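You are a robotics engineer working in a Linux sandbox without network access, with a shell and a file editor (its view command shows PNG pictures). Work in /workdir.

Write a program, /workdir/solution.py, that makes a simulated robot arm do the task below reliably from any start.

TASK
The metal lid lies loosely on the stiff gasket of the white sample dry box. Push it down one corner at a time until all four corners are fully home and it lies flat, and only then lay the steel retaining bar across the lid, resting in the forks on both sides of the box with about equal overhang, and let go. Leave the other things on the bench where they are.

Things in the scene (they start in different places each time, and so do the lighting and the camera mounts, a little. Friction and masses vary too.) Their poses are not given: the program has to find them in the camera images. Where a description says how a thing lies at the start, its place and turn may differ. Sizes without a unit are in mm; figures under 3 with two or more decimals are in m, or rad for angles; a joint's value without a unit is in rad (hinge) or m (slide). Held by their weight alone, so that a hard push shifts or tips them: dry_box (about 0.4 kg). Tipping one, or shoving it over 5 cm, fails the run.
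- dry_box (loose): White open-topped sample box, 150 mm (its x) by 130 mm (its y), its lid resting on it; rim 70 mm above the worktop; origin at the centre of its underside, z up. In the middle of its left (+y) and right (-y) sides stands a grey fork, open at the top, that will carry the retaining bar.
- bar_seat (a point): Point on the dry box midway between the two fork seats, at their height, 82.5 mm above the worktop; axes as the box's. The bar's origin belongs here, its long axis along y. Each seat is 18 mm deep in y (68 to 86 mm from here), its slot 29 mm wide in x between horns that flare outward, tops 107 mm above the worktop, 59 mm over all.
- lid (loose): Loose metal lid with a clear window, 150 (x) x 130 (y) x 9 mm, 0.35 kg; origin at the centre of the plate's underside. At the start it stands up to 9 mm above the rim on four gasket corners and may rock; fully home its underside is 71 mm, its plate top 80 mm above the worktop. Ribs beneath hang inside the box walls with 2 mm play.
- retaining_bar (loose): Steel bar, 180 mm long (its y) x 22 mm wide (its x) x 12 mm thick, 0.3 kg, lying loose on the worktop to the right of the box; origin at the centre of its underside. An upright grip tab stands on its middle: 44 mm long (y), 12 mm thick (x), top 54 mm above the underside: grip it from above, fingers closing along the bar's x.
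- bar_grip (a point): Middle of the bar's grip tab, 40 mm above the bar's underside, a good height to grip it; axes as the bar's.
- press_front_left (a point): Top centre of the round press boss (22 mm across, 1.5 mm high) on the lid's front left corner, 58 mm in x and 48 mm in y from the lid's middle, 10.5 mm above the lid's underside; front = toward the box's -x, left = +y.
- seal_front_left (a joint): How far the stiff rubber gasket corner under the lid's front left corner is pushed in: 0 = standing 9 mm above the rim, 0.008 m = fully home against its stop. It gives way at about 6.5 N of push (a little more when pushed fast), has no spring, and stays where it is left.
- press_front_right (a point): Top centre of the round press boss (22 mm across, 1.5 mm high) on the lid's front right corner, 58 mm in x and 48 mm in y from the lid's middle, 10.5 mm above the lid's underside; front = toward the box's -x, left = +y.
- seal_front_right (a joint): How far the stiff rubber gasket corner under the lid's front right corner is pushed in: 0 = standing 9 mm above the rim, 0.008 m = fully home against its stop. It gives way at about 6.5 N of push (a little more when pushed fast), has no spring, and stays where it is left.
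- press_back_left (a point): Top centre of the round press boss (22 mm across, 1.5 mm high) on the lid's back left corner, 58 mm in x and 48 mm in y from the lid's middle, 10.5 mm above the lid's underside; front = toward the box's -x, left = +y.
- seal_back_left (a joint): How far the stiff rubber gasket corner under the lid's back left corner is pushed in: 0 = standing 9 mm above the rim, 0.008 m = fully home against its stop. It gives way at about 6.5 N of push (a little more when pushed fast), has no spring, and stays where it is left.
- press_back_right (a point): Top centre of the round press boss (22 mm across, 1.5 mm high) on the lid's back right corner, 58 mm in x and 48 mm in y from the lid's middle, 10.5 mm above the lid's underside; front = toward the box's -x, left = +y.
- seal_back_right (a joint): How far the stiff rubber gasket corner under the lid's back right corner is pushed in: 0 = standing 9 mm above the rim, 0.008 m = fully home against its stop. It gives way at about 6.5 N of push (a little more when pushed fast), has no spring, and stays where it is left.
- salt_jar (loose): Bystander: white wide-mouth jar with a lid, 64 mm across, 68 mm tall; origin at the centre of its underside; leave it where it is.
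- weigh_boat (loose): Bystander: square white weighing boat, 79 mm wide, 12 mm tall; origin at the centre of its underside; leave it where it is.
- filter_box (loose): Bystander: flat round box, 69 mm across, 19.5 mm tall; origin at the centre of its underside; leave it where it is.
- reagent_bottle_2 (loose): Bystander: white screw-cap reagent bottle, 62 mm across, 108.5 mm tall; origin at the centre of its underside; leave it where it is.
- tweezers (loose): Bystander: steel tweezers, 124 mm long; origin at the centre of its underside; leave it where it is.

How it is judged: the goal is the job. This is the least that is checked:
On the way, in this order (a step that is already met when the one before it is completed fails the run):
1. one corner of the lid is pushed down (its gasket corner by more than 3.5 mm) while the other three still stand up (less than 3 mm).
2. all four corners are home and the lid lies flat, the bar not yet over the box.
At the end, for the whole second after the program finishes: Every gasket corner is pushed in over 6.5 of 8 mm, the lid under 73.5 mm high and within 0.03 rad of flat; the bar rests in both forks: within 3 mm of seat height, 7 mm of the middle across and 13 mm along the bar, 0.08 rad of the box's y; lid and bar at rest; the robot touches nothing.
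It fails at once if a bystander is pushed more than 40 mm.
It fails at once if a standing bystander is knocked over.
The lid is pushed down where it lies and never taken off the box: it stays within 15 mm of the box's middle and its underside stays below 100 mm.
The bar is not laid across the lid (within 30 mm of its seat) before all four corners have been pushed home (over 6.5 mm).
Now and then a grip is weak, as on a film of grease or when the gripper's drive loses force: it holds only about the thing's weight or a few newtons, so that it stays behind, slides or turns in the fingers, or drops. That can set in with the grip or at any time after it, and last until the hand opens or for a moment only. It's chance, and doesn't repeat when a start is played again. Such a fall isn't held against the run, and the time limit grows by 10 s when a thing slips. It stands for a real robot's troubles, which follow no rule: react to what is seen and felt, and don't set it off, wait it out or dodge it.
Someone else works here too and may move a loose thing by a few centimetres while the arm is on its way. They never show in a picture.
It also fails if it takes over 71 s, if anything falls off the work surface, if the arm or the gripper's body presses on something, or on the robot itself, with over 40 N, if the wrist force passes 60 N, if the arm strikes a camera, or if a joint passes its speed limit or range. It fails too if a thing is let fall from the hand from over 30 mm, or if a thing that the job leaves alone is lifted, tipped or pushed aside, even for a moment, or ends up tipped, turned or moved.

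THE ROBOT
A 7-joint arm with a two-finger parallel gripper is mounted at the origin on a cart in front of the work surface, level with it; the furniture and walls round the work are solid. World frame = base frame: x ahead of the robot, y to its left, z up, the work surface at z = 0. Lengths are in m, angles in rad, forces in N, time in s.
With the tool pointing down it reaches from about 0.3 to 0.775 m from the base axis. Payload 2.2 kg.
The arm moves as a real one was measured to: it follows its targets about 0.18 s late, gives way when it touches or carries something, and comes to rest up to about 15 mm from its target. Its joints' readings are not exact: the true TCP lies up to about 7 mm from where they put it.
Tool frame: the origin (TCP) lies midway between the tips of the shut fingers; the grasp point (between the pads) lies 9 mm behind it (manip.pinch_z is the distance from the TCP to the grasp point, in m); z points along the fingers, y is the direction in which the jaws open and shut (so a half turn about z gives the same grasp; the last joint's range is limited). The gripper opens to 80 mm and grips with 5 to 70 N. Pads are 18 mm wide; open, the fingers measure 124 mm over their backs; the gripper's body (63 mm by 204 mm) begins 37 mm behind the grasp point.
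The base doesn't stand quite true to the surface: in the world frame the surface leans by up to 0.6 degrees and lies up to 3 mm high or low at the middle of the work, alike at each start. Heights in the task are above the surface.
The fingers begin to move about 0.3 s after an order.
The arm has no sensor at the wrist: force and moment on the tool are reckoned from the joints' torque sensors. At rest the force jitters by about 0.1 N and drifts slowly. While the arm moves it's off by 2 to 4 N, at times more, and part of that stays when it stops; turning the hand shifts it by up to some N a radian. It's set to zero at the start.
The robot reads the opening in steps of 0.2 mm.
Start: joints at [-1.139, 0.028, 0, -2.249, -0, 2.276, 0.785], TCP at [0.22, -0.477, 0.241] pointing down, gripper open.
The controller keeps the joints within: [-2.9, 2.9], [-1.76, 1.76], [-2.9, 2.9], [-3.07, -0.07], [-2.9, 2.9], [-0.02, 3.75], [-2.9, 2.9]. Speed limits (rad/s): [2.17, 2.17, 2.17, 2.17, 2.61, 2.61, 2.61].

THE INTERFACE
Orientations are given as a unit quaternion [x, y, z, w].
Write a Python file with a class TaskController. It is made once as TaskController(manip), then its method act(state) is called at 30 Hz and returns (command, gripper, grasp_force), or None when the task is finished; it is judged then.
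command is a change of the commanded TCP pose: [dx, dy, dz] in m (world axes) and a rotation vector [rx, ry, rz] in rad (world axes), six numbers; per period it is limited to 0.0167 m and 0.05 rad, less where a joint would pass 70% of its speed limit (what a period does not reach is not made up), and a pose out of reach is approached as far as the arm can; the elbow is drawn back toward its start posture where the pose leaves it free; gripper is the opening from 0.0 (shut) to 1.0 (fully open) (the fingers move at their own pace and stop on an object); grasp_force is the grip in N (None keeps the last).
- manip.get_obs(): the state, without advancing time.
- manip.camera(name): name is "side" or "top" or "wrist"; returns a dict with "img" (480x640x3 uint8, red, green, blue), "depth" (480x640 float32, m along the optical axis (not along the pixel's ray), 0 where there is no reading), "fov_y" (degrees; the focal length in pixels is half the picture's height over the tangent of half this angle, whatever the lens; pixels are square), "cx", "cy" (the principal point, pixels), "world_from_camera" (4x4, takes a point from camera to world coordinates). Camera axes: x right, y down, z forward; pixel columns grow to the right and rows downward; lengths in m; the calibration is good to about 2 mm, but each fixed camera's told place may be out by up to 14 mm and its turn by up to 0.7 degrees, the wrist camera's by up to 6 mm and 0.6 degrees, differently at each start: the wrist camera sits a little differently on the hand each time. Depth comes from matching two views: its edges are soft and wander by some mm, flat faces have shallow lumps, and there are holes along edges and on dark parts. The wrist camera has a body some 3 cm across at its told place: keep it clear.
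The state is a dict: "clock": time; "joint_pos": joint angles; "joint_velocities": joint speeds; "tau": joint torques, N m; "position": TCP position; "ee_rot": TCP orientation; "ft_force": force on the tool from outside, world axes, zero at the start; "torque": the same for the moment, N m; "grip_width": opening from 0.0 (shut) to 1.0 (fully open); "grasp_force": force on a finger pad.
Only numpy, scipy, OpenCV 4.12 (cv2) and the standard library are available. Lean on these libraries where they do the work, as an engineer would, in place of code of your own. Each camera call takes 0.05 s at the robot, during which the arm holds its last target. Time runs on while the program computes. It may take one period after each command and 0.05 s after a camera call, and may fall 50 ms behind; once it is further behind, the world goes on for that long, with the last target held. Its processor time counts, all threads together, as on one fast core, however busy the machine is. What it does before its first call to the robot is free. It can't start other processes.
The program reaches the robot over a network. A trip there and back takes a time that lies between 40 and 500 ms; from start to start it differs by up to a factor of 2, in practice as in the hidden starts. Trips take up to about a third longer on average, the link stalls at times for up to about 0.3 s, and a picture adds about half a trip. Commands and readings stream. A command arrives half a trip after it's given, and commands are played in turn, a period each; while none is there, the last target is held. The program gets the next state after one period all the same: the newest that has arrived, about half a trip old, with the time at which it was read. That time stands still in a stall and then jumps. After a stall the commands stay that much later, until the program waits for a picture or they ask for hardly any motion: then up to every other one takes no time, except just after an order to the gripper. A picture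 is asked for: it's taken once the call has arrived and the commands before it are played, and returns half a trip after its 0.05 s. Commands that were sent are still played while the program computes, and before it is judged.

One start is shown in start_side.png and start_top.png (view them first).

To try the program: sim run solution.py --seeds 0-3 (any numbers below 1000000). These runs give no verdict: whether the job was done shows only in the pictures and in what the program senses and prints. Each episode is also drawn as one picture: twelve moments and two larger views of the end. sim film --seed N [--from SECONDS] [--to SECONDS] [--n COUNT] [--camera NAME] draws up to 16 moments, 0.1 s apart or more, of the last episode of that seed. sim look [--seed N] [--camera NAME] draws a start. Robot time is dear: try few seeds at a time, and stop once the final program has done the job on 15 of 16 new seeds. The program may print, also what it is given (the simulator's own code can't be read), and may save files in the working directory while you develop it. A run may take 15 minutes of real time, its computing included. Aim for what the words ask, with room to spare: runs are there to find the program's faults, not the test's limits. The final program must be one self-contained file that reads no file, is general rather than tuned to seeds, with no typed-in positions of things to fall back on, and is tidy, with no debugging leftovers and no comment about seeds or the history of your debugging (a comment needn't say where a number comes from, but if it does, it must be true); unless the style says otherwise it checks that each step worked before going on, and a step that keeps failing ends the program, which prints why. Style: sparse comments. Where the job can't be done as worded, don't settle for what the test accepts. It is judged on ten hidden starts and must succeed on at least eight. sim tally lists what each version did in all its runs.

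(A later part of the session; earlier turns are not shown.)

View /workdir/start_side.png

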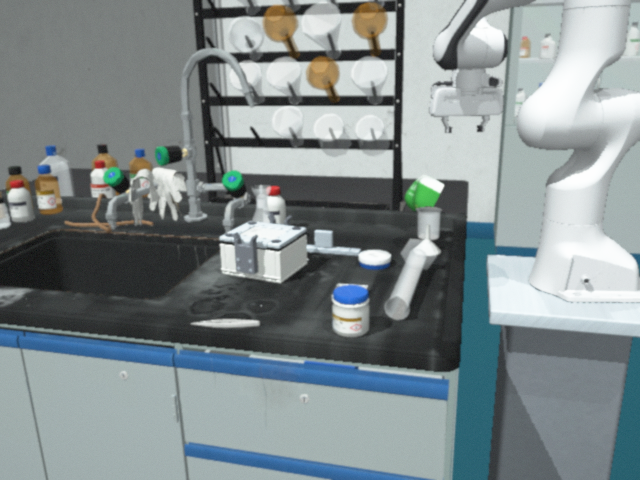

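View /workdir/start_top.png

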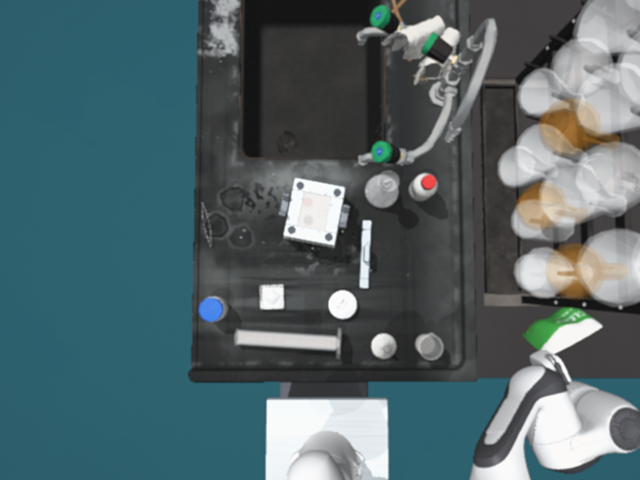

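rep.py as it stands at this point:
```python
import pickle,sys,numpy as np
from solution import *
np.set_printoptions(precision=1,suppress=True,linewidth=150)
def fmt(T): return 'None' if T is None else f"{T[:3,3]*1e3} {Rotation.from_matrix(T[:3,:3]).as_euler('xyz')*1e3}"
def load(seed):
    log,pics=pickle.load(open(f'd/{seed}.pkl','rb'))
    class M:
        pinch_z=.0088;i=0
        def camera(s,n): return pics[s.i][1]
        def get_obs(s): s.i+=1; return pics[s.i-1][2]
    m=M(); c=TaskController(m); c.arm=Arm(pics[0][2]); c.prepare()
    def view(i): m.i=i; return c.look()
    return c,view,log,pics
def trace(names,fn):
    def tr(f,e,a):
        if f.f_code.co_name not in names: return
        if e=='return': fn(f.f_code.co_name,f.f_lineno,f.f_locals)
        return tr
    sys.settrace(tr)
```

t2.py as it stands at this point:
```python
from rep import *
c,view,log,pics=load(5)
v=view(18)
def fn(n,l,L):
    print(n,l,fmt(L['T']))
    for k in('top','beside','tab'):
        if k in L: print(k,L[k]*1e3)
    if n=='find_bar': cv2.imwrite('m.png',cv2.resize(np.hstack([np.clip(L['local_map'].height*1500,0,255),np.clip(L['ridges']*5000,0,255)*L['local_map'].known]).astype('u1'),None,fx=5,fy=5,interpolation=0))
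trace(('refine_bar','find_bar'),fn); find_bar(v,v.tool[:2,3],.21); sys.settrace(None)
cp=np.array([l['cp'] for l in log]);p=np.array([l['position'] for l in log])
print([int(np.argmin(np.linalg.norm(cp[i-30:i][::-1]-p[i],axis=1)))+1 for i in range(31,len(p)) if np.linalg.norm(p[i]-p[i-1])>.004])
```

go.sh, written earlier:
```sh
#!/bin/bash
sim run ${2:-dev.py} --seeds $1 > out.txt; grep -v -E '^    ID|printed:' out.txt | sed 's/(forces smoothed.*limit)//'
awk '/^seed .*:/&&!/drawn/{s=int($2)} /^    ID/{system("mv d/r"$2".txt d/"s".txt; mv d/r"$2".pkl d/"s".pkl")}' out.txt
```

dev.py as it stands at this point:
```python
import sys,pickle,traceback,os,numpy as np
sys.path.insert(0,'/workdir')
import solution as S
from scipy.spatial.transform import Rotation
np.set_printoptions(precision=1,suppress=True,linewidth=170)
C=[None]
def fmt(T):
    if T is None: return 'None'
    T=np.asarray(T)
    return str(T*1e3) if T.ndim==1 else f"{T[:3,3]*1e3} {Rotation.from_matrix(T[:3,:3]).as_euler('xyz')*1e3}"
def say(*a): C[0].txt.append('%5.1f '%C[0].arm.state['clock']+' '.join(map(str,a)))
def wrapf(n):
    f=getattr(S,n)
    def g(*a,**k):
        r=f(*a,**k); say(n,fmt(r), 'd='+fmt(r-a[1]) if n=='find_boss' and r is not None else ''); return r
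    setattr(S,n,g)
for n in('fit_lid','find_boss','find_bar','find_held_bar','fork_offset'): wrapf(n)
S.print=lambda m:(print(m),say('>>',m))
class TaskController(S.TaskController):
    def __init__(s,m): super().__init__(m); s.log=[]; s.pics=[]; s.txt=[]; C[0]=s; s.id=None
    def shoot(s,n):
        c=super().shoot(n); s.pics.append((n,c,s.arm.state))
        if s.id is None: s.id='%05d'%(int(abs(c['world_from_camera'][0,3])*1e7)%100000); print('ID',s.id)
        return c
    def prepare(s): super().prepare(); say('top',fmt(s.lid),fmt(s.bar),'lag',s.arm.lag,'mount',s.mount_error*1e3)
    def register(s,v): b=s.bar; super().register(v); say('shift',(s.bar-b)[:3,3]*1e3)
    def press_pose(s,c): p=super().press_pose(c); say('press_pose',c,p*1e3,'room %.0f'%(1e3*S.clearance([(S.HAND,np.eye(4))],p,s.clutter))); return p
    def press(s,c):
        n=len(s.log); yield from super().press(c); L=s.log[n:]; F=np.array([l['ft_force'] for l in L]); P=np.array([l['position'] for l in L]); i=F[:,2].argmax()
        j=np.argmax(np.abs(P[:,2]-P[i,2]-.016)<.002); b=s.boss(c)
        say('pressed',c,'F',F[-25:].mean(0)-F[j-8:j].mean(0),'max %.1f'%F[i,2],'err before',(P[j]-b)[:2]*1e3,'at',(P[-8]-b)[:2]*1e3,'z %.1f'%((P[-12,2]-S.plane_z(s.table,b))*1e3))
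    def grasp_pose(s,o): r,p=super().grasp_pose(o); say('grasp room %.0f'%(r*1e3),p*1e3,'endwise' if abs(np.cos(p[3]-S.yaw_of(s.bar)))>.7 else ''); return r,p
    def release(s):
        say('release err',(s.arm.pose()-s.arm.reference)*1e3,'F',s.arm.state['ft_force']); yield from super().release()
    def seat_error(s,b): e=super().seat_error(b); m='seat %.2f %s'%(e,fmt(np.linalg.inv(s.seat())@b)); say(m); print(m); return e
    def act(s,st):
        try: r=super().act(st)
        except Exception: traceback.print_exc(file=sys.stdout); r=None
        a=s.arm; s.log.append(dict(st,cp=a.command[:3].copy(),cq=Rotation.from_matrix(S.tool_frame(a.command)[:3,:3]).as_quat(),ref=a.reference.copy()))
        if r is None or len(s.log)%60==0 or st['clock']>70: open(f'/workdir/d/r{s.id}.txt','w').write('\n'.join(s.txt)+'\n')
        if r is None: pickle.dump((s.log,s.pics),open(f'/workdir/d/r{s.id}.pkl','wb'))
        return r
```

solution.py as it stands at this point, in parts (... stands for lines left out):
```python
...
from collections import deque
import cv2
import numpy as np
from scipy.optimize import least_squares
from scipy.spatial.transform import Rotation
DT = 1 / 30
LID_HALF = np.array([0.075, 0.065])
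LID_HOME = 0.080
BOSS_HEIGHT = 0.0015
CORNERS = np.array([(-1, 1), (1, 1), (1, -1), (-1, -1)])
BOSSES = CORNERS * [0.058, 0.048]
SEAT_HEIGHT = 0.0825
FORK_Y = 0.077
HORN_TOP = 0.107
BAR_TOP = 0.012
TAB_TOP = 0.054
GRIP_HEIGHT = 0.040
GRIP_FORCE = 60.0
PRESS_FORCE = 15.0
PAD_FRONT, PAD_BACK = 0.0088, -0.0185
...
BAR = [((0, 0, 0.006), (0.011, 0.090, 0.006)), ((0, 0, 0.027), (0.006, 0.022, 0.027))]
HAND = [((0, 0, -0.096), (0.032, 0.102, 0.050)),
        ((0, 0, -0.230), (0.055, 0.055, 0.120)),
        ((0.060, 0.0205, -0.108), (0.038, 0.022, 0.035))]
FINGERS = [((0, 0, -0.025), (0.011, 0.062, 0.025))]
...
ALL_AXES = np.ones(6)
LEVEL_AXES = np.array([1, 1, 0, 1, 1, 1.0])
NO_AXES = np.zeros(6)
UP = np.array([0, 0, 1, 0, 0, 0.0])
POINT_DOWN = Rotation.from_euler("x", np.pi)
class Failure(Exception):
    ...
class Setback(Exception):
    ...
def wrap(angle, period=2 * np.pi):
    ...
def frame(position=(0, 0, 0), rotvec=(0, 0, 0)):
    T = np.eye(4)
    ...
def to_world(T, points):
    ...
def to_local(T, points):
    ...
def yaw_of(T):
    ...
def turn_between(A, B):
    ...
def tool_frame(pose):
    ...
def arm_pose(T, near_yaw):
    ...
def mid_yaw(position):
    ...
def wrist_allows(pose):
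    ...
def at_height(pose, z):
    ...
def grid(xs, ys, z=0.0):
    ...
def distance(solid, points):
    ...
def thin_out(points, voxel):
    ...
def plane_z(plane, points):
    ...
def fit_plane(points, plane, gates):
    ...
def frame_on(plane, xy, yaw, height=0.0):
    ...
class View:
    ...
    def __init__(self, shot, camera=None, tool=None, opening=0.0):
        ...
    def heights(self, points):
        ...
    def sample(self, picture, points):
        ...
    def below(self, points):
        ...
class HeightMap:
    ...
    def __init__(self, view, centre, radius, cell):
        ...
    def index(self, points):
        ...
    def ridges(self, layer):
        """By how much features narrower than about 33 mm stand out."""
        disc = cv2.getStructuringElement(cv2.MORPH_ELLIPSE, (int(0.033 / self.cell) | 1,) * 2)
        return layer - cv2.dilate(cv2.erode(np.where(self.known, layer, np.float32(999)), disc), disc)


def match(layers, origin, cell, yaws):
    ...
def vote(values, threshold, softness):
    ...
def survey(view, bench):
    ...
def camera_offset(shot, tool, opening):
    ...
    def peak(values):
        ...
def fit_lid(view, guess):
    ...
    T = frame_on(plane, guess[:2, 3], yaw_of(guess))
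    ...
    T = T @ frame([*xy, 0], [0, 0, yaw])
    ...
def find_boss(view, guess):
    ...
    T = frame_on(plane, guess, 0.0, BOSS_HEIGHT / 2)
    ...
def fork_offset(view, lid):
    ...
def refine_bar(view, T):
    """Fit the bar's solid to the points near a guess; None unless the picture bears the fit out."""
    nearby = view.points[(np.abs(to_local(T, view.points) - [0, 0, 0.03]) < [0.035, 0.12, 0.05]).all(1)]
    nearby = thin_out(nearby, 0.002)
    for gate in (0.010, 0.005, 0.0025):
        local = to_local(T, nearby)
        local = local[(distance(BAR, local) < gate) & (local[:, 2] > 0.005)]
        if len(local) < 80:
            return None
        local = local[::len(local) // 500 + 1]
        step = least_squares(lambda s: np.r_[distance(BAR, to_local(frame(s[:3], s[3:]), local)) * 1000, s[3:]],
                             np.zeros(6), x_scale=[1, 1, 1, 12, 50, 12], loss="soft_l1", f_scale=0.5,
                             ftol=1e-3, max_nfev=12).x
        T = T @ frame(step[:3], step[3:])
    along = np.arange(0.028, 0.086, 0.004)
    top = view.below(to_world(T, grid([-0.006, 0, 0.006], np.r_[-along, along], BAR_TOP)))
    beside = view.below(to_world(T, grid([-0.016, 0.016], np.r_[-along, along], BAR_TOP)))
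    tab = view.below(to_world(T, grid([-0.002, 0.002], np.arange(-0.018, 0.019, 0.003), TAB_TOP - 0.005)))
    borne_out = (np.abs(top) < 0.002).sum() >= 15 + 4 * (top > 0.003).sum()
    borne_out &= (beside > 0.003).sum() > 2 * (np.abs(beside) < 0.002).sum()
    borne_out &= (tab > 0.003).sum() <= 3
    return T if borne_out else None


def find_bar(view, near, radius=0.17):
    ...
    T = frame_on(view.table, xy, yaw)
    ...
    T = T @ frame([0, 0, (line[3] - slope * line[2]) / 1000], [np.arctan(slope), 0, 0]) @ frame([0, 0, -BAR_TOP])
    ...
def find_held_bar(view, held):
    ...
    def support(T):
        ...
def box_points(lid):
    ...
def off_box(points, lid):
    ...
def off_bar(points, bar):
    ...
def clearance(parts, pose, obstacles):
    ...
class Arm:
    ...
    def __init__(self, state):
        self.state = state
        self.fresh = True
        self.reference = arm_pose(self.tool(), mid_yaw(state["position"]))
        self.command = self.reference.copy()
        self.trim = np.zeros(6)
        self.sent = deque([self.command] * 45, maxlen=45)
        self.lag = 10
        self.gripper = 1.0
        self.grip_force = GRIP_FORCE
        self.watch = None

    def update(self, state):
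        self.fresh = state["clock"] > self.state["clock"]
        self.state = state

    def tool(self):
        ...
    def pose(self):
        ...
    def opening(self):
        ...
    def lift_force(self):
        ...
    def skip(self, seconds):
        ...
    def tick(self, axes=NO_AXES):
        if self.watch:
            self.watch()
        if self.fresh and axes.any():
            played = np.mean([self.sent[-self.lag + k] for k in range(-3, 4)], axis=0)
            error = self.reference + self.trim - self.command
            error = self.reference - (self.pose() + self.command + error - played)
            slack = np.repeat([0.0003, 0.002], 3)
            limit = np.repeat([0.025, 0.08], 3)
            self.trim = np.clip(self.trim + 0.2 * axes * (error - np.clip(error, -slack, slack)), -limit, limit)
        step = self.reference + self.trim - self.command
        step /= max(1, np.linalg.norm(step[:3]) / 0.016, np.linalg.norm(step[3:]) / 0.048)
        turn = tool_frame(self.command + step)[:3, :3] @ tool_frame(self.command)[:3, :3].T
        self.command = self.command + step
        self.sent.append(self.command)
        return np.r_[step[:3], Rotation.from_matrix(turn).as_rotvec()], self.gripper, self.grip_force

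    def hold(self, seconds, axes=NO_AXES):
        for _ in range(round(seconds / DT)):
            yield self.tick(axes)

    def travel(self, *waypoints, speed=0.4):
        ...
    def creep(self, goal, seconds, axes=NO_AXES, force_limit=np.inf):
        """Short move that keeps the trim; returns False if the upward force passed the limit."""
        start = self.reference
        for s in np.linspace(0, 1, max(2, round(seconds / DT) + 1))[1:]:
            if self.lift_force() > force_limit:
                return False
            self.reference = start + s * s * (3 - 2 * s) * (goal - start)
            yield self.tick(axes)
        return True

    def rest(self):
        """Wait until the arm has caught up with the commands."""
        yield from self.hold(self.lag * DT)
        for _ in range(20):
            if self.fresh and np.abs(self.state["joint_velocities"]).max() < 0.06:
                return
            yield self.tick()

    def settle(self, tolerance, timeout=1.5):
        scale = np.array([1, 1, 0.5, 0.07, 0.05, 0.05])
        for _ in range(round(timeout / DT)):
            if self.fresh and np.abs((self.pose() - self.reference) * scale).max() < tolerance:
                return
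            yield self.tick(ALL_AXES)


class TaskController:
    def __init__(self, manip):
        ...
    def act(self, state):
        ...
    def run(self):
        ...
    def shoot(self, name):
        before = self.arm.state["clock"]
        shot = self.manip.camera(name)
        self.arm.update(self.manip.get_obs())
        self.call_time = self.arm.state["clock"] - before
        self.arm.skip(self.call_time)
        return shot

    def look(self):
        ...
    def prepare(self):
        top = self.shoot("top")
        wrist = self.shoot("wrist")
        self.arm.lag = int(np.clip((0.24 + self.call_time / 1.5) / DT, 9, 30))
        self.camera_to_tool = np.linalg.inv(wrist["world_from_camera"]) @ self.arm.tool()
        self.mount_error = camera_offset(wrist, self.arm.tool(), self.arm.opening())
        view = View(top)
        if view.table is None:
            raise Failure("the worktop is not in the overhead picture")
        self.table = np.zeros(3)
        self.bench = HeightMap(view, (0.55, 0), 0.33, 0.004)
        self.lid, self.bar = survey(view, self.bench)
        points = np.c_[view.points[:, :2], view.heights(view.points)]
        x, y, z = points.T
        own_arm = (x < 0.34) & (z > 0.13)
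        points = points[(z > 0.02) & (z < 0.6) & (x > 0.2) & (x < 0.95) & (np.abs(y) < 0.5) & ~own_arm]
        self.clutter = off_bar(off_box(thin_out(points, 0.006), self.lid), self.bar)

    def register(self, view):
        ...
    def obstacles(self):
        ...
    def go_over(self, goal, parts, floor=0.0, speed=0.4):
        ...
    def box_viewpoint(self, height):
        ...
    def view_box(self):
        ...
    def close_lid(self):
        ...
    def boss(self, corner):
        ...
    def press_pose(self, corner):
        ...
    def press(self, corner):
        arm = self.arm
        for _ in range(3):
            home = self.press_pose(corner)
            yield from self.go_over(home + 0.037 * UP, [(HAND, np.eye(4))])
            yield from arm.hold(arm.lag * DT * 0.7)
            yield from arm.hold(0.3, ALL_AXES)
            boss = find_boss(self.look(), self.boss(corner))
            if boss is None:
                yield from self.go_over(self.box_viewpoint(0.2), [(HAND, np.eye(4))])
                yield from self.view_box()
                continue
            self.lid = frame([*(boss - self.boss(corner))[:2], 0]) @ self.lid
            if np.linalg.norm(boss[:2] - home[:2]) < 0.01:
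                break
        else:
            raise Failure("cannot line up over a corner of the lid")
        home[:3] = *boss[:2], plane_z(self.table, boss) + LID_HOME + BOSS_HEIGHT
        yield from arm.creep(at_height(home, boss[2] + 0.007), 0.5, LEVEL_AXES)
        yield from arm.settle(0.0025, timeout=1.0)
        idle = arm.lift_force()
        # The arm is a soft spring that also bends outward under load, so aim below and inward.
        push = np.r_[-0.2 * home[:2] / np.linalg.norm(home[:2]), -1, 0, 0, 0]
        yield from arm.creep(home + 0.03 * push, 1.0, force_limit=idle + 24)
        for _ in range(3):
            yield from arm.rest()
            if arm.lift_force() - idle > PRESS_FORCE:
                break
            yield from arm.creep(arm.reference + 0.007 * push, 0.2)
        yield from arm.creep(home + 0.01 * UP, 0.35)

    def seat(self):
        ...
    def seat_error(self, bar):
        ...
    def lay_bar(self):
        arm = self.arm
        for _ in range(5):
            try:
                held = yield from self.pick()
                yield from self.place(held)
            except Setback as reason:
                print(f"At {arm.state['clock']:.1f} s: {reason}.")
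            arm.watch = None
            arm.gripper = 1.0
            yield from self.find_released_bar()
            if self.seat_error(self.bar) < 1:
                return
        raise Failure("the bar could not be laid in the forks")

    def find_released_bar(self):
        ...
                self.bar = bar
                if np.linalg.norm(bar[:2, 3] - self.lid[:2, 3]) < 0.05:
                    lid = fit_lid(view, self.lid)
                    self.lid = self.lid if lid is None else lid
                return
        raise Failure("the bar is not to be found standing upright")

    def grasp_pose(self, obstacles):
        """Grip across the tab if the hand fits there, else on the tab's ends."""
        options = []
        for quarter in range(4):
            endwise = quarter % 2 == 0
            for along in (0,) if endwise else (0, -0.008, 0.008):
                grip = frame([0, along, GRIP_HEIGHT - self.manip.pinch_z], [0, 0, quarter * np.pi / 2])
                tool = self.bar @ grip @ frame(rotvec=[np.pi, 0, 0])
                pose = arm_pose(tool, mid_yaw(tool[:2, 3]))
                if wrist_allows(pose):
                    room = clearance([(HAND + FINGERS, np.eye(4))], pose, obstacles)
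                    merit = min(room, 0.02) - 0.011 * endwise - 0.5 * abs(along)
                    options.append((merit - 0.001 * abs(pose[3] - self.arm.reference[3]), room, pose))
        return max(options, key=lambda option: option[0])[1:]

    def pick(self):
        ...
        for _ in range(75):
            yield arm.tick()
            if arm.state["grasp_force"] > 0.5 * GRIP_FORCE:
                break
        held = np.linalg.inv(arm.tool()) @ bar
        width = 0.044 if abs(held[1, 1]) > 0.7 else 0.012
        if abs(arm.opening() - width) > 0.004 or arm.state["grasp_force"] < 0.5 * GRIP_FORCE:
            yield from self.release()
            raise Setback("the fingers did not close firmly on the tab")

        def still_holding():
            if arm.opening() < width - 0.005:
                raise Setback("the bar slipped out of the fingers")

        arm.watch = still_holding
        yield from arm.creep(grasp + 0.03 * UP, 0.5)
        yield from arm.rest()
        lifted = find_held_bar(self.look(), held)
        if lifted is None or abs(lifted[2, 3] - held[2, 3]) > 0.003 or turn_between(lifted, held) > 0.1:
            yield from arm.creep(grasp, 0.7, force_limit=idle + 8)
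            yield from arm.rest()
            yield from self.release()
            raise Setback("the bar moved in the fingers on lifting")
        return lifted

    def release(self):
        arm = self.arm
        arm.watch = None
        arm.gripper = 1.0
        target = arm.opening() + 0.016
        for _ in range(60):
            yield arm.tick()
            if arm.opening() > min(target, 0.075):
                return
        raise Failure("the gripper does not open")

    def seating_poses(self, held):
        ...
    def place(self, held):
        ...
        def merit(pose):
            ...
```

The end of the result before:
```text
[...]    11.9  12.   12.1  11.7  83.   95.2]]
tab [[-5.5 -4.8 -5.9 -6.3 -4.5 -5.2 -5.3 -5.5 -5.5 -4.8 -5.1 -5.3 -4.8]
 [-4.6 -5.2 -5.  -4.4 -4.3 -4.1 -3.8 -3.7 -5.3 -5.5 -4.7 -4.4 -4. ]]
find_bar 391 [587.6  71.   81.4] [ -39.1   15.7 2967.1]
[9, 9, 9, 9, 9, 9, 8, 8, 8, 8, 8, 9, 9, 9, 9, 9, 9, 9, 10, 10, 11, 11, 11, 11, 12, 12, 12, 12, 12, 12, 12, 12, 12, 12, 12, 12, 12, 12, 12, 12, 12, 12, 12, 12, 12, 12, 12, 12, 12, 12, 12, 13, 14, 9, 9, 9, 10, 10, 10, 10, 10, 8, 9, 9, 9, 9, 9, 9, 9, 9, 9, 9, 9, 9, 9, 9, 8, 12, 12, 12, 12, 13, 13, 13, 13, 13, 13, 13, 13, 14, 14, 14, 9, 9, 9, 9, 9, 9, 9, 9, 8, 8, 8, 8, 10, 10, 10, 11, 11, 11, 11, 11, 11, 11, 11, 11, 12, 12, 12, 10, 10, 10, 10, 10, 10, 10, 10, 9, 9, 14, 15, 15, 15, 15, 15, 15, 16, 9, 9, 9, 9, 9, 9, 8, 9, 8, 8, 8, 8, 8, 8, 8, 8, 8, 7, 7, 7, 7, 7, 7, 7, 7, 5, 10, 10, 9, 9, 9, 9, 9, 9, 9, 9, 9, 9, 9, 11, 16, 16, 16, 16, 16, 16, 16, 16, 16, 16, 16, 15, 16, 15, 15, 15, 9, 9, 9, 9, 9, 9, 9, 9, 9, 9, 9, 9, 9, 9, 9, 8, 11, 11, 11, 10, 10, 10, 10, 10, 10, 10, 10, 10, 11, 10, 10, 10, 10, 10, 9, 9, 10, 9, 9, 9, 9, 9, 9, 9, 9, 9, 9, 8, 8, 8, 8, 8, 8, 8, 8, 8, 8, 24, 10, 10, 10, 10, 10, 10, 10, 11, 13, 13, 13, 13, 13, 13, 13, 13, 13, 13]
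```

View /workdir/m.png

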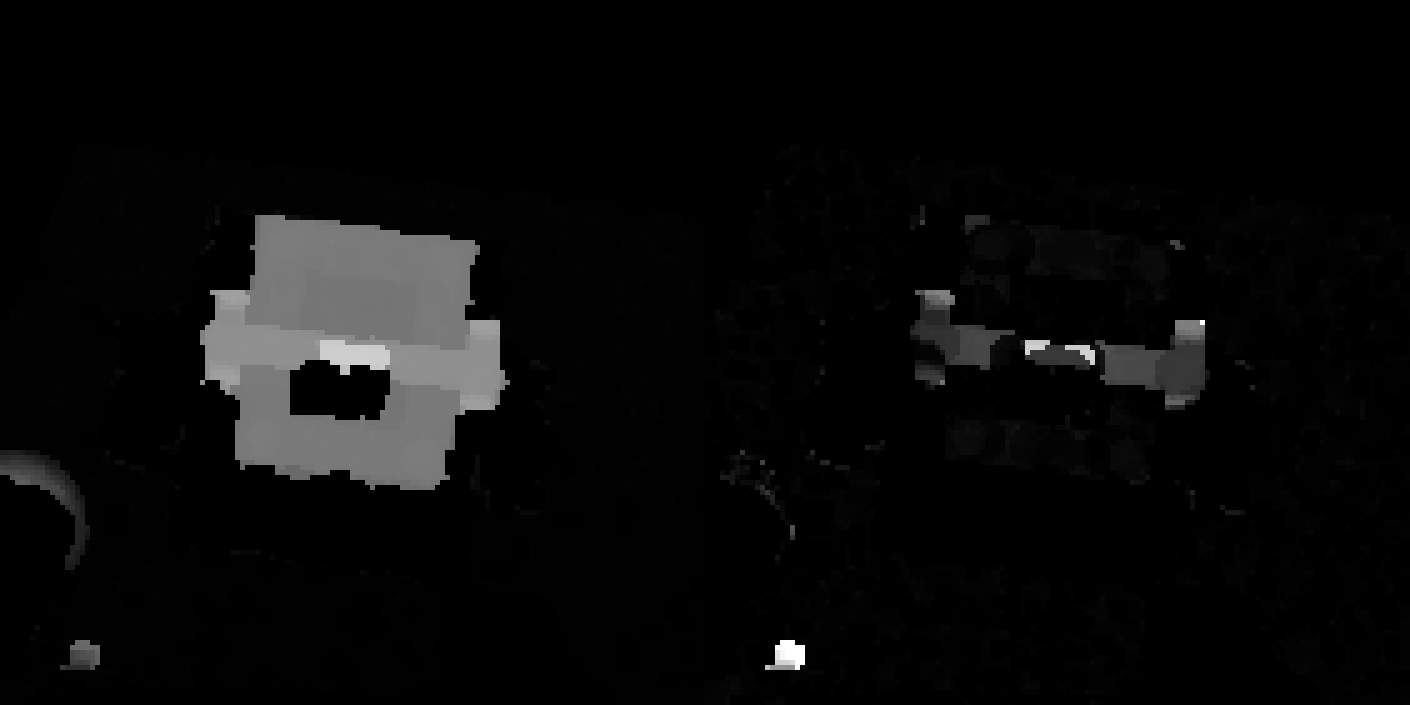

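```bash
cd /workdir; cat > ed.py <<'E'
s=open('solution.py').read()
def rep(a,b):
    global s
    assert s.count(a)==1,(s.count(a),a)
    s=s.replace(a,b)
def save(): open('solution.py','w').write(s)
E
python3 - <<'E'
from ed import *
rep("""        return layer - cv2.dilate(cv2.erode(np.where(self.known, layer, np.float32(999)), disc), disc)
""","""        lowest = cv2.erode(np.where(self.known, layer, np.float32(999)), disc)
        filled = np.where(self.known, layer, lowest)
        return cv2.morphologyEx(filled, cv2.MORPH_TOPHAT, disc)
""")
rep("for gate in (0.010, 0.005, 0.0025):","for gate in (0.010, 0.007, 0.004, 0.0025):")
rep("""        self.lag = 10
""","""        self.delays = deque([10], maxlen=60)
        self.lag = 11
        self.velocity = np.zeros(6)
""")
rep("""        self.fresh = state["clock"] > self.state["clock"]
        self.state = state
""","""        elapsed, before = state["clock"] - self.state["clock"], self.pose()
        self.state, self.fresh = state, elapsed > 0
        if self.fresh:
            self.velocity = (self.pose() - before) / elapsed
            if np.linalg.norm(self.velocity[:3]) > 0.12:
                gaps = np.linalg.norm(np.array(self.sent)[::-1, :3] - state["position"], axis=1)
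                self.delays.append(np.argmin(gaps) + 1)
                self.lag = int(np.clip(np.percentile(self.delays, 30) + 1, 8, 30))
""")
rep("""            error = self.reference + self.trim - self.command
            error = self.reference - (self.pose() + self.command + error - played)
            slack = np.repeat([0.0003, 0.002], 3)
            limit = np.repeat([0.025, 0.08], 3)
            self.trim = np.clip(self.trim + 0.2 * axes * (error - np.clip(error, -slack, slack)), -limit, limit)
""","""            error = played - self.trim - self.pose()
            unit = np.repeat([0.001, 0.005], 3)
            calm = (np.abs(self.velocity) < 20 * unit) & (np.abs(self.command - played) < 7 * unit)
            error -= np.clip(error, -0.3 * unit, 0.3 * unit)
            self.trim = np.clip(self.trim + 0.2 * axes * calm * error, -20 * unit, 20 * unit)
""")
rep("""        self.call_time = self.arm.state["clock"] - before
        self.arm.skip(self.call_time)
""","""        self.arm.skip(self.arm.state["clock"] - before)
""")
rep("""        self.arm.lag = int(np.clip((0.24 + self.call_time / 1.5) / DT, 9, 30))
""","")
rep("""        yield from arm.creep(at_height(home, boss[2] + 0.007), 0.5, LEVEL_AXES)
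        yield from arm.settle(0.0025, timeout=1.0)
""","""        yield from arm.creep(at_height(home, boss[2] + 0.006), 0.5, LEVEL_AXES)
        yield from arm.settle(0.0025, timeout=1.0, axes=LEVEL_AXES)
""")
rep("np.r_[-0.2 * home","np.r_[-0.35 * home")
rep("arm.creep(home + 0.03 * push, 1.0,","arm.creep(home + (0.034 + arm.trim[2]) * push, 1.0,")
rep("""    def settle(self, tolerance, timeout=1.5):
        scale = np.array([1, 1, 0.5, 0.07, 0.05, 0.05])
""","""    def settle(self, tolerance, timeout, axes=ALL_AXES):
        scale = axes * [1, 1, 0.5, 0.07, 0.05, 0.05]
""")
rep("""                return
            yield self.tick(ALL_AXES)""","""                return
            yield self.tick(axes)""")
rep("""        yield from arm.creep(grasp + 0.03 * UP, 0.5)
        yield from arm.rest()
        lifted = find_held_bar(self.look(), held)
        if lifted is None or abs(lifted[2, 3] - held[2, 3]) > 0.003 or turn_between(lifted, held) > 0.1:
            yield from arm.creep(grasp, 0.7, force_limit=idle + 8)
""","""        yield from arm.creep(grasp + 0.022 * UP, 0.45, LEVEL_AXES)
        yield from arm.hold(arm.lag * DT, LEVEL_AXES)
        lifted = find_held_bar(self.look(), held)
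        slid = lifted is None or abs(lifted[2, 3] - held[2, 3]) > 0.003 or turn_between(lifted, held) > 0.1
        if slid or arm.state["grasp_force"] < 0.5 * GRIP_FORCE:
            yield from arm.creep(grasp, 0.6, force_limit=idle + 8)
""")
rep('Setback("the bar moved in the fingers on lifting")','Setback("the grip did not hold on lifting")')
rep("""        yield from self.release()
        arm.grip_force = GRIP_FORCE
""","""        yield from self.release()
""")
rep("""            arm.watch = None
            arm.gripper = 1.0
            yield from self.find_rel""","""            arm.watch, arm.gripper, arm.grip_force = None, 1.0, GRIP_FORCE
            yield from self.find_rel""")
save()
E
cat > t2.py <<'E'
from rep import *
c,view,log,pics=load(5)
for i in (8,9,11,13,14,18,19):
    v=view(i)
    for k in range(3): print(i,fmt(find_bar(v,v.tool[:2,3]+k*.0011,.21)))
E
python3 t2.py; python3 - <<'E'
s=open('/workdir/dev.py').read()
a=s.index("        j=np.argmax"); b=s.index("    def grasp_pose")
s=s[:a]+"""        b=s.boss(c); j=np.nonzero(P[:i,2]>P[i,2]+.012)[0][-1]
        say('pressed',c,'F',F[-16:-10].mean(0)-F[j-8:j].mean(0),'max %.1f'%F[i,2],'err before',(P[j]-b)[:2]*1e3,'at',(P[-8]-b)[:2]*1e3,'z %.1f'%((P[-12,2]-S.plane_z(s.table,b))*1e3),'lag',s.arm.lag)
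"""+s[b:]
open('/workdir/dev.py','w').write(s)
E
./go.sh 1-4; for i in 1 2 3 4; do echo == $i; cat d/$i.txt; done
```

```text
8 [ 554.4 -169.6   -0.4] [   7.6   28.7 2976.7]
8 [ 554.5 -169.6   -0.3] [   7.7   32.1 2977. ]
8 [ 554.5 -169.6   -0.3] [   7.7   32.1 2977. ]
9 [ 554.1 -166.3   -0.2] [   1.2   18.2 2981.1]
9 [ 554.1 -166.3   -0.2] [   1.2   18.2 2981.1]
9 [ 554.1 -166.3   -0.2] [   1.2   18.2 2981.1]
11 [ 562.2 -171.8   -0.2] [   6.3   -2.3 2966.2]
11 [ 562.2 -171.8   -0.2] [   6.3   -2.3 2966.2]
11 [ 562.2 -171.8   -0.2] [   6.3   -2.3 2966.2]
13 [ 561.3 -167.4   -0.5] [   7.3    9.6 2975.5]
13 [ 561.3 -167.4   -0.5] [   7.3    9.6 2975.5]
13 [ 561.3 -167.4   -0.5] [   7.3    9.6 2975.5]
14 [ 561.  -166.8   -0.4] [   5.6   14.8 2974.8]
14 [ 561.  -166.8   -0.4] [   5.6   14.8 2974.8]
14 [ 561.  -166.6   -0.4] [   5.9   13.6 2978. ]
18 [595.2  65.9  84.1] [   2.2   18.7 3020.9]
18 [595.3  66.1  84.1] [   2.3   20.1 3019.8]
18 [595.2  65.9  84.1] [   2.2   18.7 3020.9]
19 [597.6  64.1  84.2] [   4.2   -1.7 3023.9]
19 [597.7  64.4  84.2] [   4.1    3.2 3022.1]
19 [597.3  64.2  84.2] [   4.4   -5.5 3031.4]
seed 1: ran (40.18 s, 0.97 s of it while the program computed)
  peaks : {'wrist_N': 24.32, 'joint_speed': 0.64}
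    seat 0.37 [ 2.  -0.8  0.1] [ 2.6 -5.2 -2.8]
    Done at 38.6 s: the lid is home and the bar rests in both forks.
seed 2: ran (41.1 s, 1.18 s of it while the program computed)
  peaks : {'wrist_N': 26.93, 'joint_speed': 0.35}; upsets: ['retaining_bar was moved 19 mm at 18.6 s']
    seat 0.68 [ 3.4 -0.3  0.1] [   -0.8    20.3 -3133. ]
    Done at 39.5 s: the lid is home and the bar rests in both forks.
seed 3: ran (40.22 s, 1.02 s of it while the program computed)
  peaks : {'wrist_N': 24.06, 'joint_speed': 0.41}; upsets: ['retaining_bar was moved 25 mm at 1.8 s']
    seat 0.47 [ 2.3 -2.5 -0.1] [ 3.1 -0.5 -7.2]
    Done at 38.6 s: the lid is home and the bar rests in both forks.
seed 4: ran (43.97 s, 1.05 s of it while the program computed)
  peaks : {'wrist_N': 22.86, 'joint_speed': 0.45}
    seat 0.49 [2.8 1.  0. ] [  -0.7    4.8 3139.8]
    Done at 42.4 s: the lid is home and the bar rests in both forks.
seed 1 drawn, picture: /workdir/pics/film_23_1.png
seed 2 drawn, picture: /workdir/pics/film_23_2.png
seed 3 drawn, picture: /workdir/pics/film_23_3.png
seed 4 drawn, picture: /workdir/pics/film_23_4.png
4 run
== 1
  0.3 top [620.  98.  88.] [  0.    0.  261.8] [ 572. -126.    0.] [    0.      0.  -1483.5] lag 11 mount [-2.5 -5.  -0.9]
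  4.7 fit_lid [636.8  73.8  89.6] [-12.4 -11.2 270.2] 
  4.7 shift [ 22. -28.   0.]
  4.7 press_pose 0 [ 568.1  104.6   81.6 1832.6    0.     0. ] room 50
  6.8 find_boss [566.4 107.3  90.7] d=[-1.8  2.6  0.8]
  9.0 pressed 0 F [-7.3 -1.9 23.9] max 25.9 err before [-1.3 -0.8] at [-3.9 -0.4] z 82.1 lag 11
  9.0 press_pose 1 [ 678.2  138.2   84.  1832.6    0.     0. ] room 50
 10.8 find_boss [678.5 136.8  90.4] d=[ 0.4 -1.4 -0.8]
 13.3 pressed 1 F [-7.3  1.9 23. ] max 22.8 err before [0.3 0.4] at [1.1 1.2] z 81.7 lag 11
 13.3 press_pose 2 [ 704.2   44.3   84.7 1832.6    0.     0. ] room 50
 15.1 find_boss [703.4  44.3  91.3] d=[-0.7 -0.  -1. ]
 17.6 pressed 2 F [-5.5  0.5 19. ] max 22.0 err before [0.5 0.4] at [1.4 0. ] z 81.4 lag 11
 17.6 press_pose 3 [ 591.6   13.3   82.  1832.6    0.     0. ] room 50
 19.4 find_boss [592.3  14.9  89.5] d=[ 0.6  1.6 -1.6]
 21.4 pressed 3 F [-5.6 -1.1 21.8] max 31.5 err before [-5.4 -0.9] at [-7.1 -1.1] z 80.8 lag 11
 23.2 fit_lid [636.8  75.   81.5] [-12.5  -9.8 265.3] 
 23.2 fork_offset [0.4 0.  0. ] [ 0.   0.  -1.3] 
 23.2 grasp room 24 [ 594.  -154.    31.2 1658.1    0.    -0. ] endwise
 25.2 find_bar [ 586.7 -151.8   -0.8] [  -7.4   25.1 1625.5] 
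 25.2 grasp room 5 [ 586.4 -151.    30.4 1625.6  -24.7   -8.8] endwise
 27.2 find_bar [ 586.4 -148.    -0.2] [  -5.6   10.2 1625.5] 
 27.2 grasp room 30 [ 586.2 -147.7   31.  1625.5   -9.9   -6.1] endwise
 31.0 find_held_bar [ 0.4 -0.6 31.3] [-3137.8    -4.8    -3.4] 
 33.9 fit_lid [637.3  74.4  81.8] [ -4.8 -12.2 269.3] 
 33.9 find_held_bar [ 0.3  0.9 31.4] [-3140.     -6.4    -1.6] 
 35.0 fit_lid [637.2  74.6  81.8] [ -5.1 -12.1 269.6] 
 35.0 find_held_bar [ 0.3  0.9 31.5] [3138.9   -2.7    0.7] 
 36.8 release err [  1.8   1.4  12.1 -12.2   3.6  -1.7] F [0.1 6.7 1.2]
 38.6 find_bar [640.5  73.4  84. ] [ -3.2 -16.2 260. ] 
 38.6 fit_lid [638.   73.5  81.4] [ -5.8 -10.9 264.1] 
 38.6 seat 0.37 [ 2.  -0.8  0.1] [ 2.6 -5.2 -2.8]
 38.6 >> Done at 38.6 s: the lid is home and the bar rests in both forks.
== 2
  0.4 top [564.   6.  88.] [   0.     0.  -261.8] [ 460. -194.    0.] [    0.      0.  -1047.2] lag 11 mount [-4.3  0.   0.3]
  4.6 fit_lid [559.   -5.2  88.2] [  -4.4  -20.2 -247.8] 
  4.6 shift [ -2. -12.   0.]
  4.6 press_pose 0 [ 514.6   55.5   81.3 1309.     0.     0. ] room 50
  6.9 find_boss [512.6  58.4  89.3] d=[-2.   2.9  0.9]
  9.1 pressed 0 F [-5.5 -0.9 26.3] max 25.9 err before [-0.6 -0.3] at [-3.   0.5] z 81.6 lag 11
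  9.1 press_pose 1 [ 625.    30.    84.7 1309.     0.     0. ] room 50
 11.1 find_boss [625.   29.2  89.2] d=[-0.  -0.8 -1.4]
 13.6 pressed 1 F [-9.1 -0.4 22.7] max 22.8 err before [0.5 0.5] at [0.8 1.3] z 80.8 lag 12
 13.6 press_pose 2 [ 601.5  -63.9   83.2 1309.     0.     0. ] room 50
 15.3 find_boss [601.4 -63.9  89.4] d=[-0.1 -0.  -1.7]
 17.6 pressed 2 F [-6.3 -0.9 20.5] max 22.4 err before [-5.6  1.2] at [-6.6  0.8] z 80.9 lag 12
 17.6 press_pose 3 [ 488.9  -35.4   80.1 1309.     0.     0. ] room 50
 19.5 find_boss [489.5 -34.6  88.1] d=[ 0.6  0.8 -0.6]
 21.7 pressed 3 F [-7.3  1.6 26.2] max 26.0 err before [-4.8 -0.2] at [-6.7  0.2] z 80.2 lag 13
 23.5 fit_lid [558.9  -3.8  81. ] [  -2.1  -18.1 -246.3] 
 23.5 fork_offset [-0.2  0.   0. ] [ 0.   0.  -4.1] 
 23.5 grasp room 25 [ 458.  -206.    31.2  523.6   -0.    -0. ] 
 25.6 find_bar [ 477.  -215.3   -0.5] [  -3.5   37.9 2061.3] 
 25.6 grasp room 36 [ 476.3 -214.3   30.6  490.5  -31.8  -21. ] 
 27.9 find_bar [ 476.3 -212.2   -0.8] [  -8.9   13.7 2068.3] 
 27.9 grasp room 36 [ 475.9 -212.    30.4  497.5   -7.8  -14.3] 
 31.7 find_held_bar [-2.2 -0.1 34.4] [-3133.5     0.2 -1578.4] 
 34.5 fit_lid [558.6  -2.8  81. ] [  -1.5  -19.2 -248.7] 
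 34.5 find_held_bar [-2.   0.3 34.5] [-3136.2     6.1 -1590. ] 
 35.5 fit_lid [558.5  -2.4  81. ] [  -1.1  -19.4 -249.6] 
 35.5 find_held_bar [-1.8 -0.  34.9] [-3139.1     1.1 -1571. ] 
 37.3 release err [ 2.5 -0.2 11.4 -3.3 -3.4 -1.2] F [-7.2  2.3  9.1]
 39.5 find_bar [562.5  -4.8  83.7] [   0.5   39.  2896.4] 
 39.5 fit_lid [559.5  -3.7  81.1] [  -1.3  -18.7 -249.7] 
 39.5 seat 0.68 [ 3.4 -0.3  0.1] [   -0.8    20.3 -3133. ]
 39.5 >> Done at 39.5 s: the lid is home and the bar rests in both forks.
== 3
  0.2 top [620.  26.  88.] [ 0.  0. -0.] [ 428. -194.    0.] [  0.    0.  261.8] lag 11 mount [ 0.9 -0.2 -2.8]
  4.4 fit_lid [624.5  28.3  89.2] [-10.9  -9.4  50. ] 
  4.4 shift [6. 2. 0.]
  4.4 press_pose 0 [ 564.2   73.4   82.3 1570.8    0.     0. ] room 50
  6.5 find_boss [563.4  77.   90.1] d=[-0.8  3.6  0.5]
  8.6 pressed 0 F [-6.7  0.  23.9] max 22.9 err before [-1.  -0.2] at [-3.9  0.1] z 81.3 lag 10
  8.6 press_pose 1 [ 679.3   82.8   84.3 1570.8    0.     0. ] room 50
 10.5 find_boss [679.3  81.4  90.3] d=[ 0.1 -1.3 -0.5]
 12.9 pressed 1 F [-4.6 -1.  20.8] max 17.8 err before [0.2 0.6] at [0.9 1.4] z 80.8 lag 10
 12.9 press_pose 2 [ 684.1  -14.4   84.7 1570.8    0.     0. ] room 50
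 14.6 find_boss [683.5 -14.2  90.8] d=[-0.7  0.2 -1. ]
 17.7 pressed 2 F [-4.5  1.8 19.4] max 19.3 err before [-2.7  0.5] at [-2.2 -0.1] z 80.6 lag 10
 17.7 press_pose 3 [ 567.6  -20.    82.4 1570.8    0.     0. ] room 50
 19.5 find_boss [568.4 -18.5  89.3] d=[ 0.8  1.5 -1.4]
 21.6 pressed 3 F [-4.2  1.8 22.2] max 21.3 err before [-5.4  0.2] at [-7.3  0.2] z 79.8 lag 10
 23.3 fit_lid [624.9  30.1  81.8] [-10.4  -8.1  44.7] 
 23.3 fork_offset [0.7 0.  0. ] [ 0.   0.  -2.4] 
 23.3 grasp room 37 [ 434.  -192.    31.2 1832.6    0.    -0. ] 
 25.4 find_bar [ 419.4 -167.3   -0.9] [-14.1 -15.5 298.3] 
 25.4 grasp room 22 [ 418.8 -167.    30.3 1869.    -8.9  -19. ] 
 27.4 find_bar [ 420.  -163.1   -0.7] [ -9.6  -2.7 299.4] 
 27.4 grasp room 24 [ 419.8 -162.9   30.5 1870.2   -8.4   -5.4] 
 31.2 find_held_bar [ 1.6  0.3 32.8] [-3136.5     3.5  1564.8] 
 34.0 fit_lid [624.7  30.8  81.7] [-9.2 -8.9 44.8] 
 34.0 find_held_bar [ 1.4 -0.  32.8] [-3139.4    -5.3  1567.2] 
 35.0 fit_lid [624.7  31.5  81.7] [-9.2 -8.9 45.3] 
 35.0 find_held_bar [ 1.2  0.5 32.3] [-3141.     28.1  1562.6] 
 36.7 release err [  2.   -1.3  12.    5.8 -10.1 -11.2] F [-3.3 -2.4  0.2]
 38.6 find_bar [628.2  27.6  84.3] [-7.7 -9.9 32.6] 
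 38.6 fit_lid [625.2  29.9  81.8] [-11.   -9.2  42.2] 
 38.6 seat 0.47 [ 2.3 -2.5 -0.1] [ 3.1 -0.5 -7.2]
 38.6 >> Done at 38.6 s: the lid is home and the bar rests in both forks.
== 4
  0.2 top [636. -10.  88.] [   0.     0.  -261.8] [ 488. -234.    0.] [   0.    0. 1309.] lag 11 mount [ 0.9 -0.5  4.3]
  4.5 fit_lid [650.5 -21.   89. ] [  -9.   -15.  -246.6] 
  4.5 shift [ 20. -16.   0.]
  4.5 press_pose 0 [ 606.    39.7   82.1 1309.     0.     0. ] room 50
  6.6 find_boss [605.3  43.2  89.6] d=[-0.7  3.5  0.4]
  8.8 pressed 0 F [-5.1  0.6 21.6] max 21.9 err before [-1.9 -0.8] at [-4.2  0.2] z 81.7 lag 10
  8.8 press_pose 1 [ 717.8   14.9   84.3 1309.     0.     0. ] room 50
 10.6 find_boss [717.6  12.9  90.3] d=[-0.2 -2.  -0.7]
 13.0 pressed 1 F [-4.6  0.6 18.2] max 19.8 err before [0.3 0.4] at [1.7 0.9] z 80.9 lag 10
 13.0 press_pose 2 [ 694.1  -80.2   84.2 2094.4    0.     0. ] room 31
 15.1 find_boss [693.4 -79.5  90.3] d=[-0.8  0.7 -1.6]
 17.2 pressed 2 F [-2.5  1.8 18.5] max 20.0 err before [-5.3 -0.6] at [-6.8 -1. ] z 80.9 lag 10
 17.2 press_pose 3 [ 580.9  -51.1   80.7 2094.4    0.     0. ] room 50
 19.0 find_boss [582. -49.  89.] d=[ 1.1  2.2 -1.1]
 21.2 pressed 3 F [-4.  -0.1 21.9] max 23.4 err before [-5.7  0.3] at [-7.5  0.6] z 80.1 lag 10
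 23.4 fit_lid [651.4 -19.3  81.4] [  -8.   -12.  -255.7] 
 23.4 fork_offset [-0.3  0.   0. ] [ 0.   0.  -1.7] 
 23.4 grasp room 19 [  508.   -250.     31.2 -1832.6     0.      0. ] endwise
 28.4 find_bar [ 500.5 -246.8   -0.9] [ -13.5   15.1 1305.9] 
 28.4 grasp room 15 [  500.2  -246.3    30.3 -1835.6   -18.1    -9.1] endwise
 30.4 find_bar [ 500.5 -243.9   -1. ] [ -14.3    5.5 1310.9] 
 30.4 grasp room 14 [  500.1  -243.6    30.2 -1830.6    -9.    -12.4] endwise
 34.1 find_held_bar [-0.6 -1.6 32.1] [-3139.8     9.8 -3140.3] 
 37.7 fit_lid [651.1 -19.3  81.3] [   0.9  -13.5 -257.6] 
 37.7 find_held_bar [-0.6  0.3 32.1] [ 3137.7     5.7 -3141.5] 
 38.6 fit_lid [651.1 -19.   81.3] [   0.4  -13.3 -255.1] 
 38.6 find_held_bar [-0.7  0.8 32.2] [3140.7    7.9 3140.9] 
 40.4 release err [ 2.6 -0.3 11.5  2.4  0.6 -1.8] F [ 0.1 -0.1  9.4]
 42.4 find_bar [654.2 -20.2  83.9] [   0.8   18.  2881.3] 
 42.4 fit_lid [651.6 -20.5  81.4] [  -1.5  -13.3 -256.8] 
 42.4 seat 0.49 [2.8 1.  0. ] [  -0.7    4.8 3139.8]
 42.4 >> Done at 42.4 s: the lid is home and the bar rests in both forks.
```

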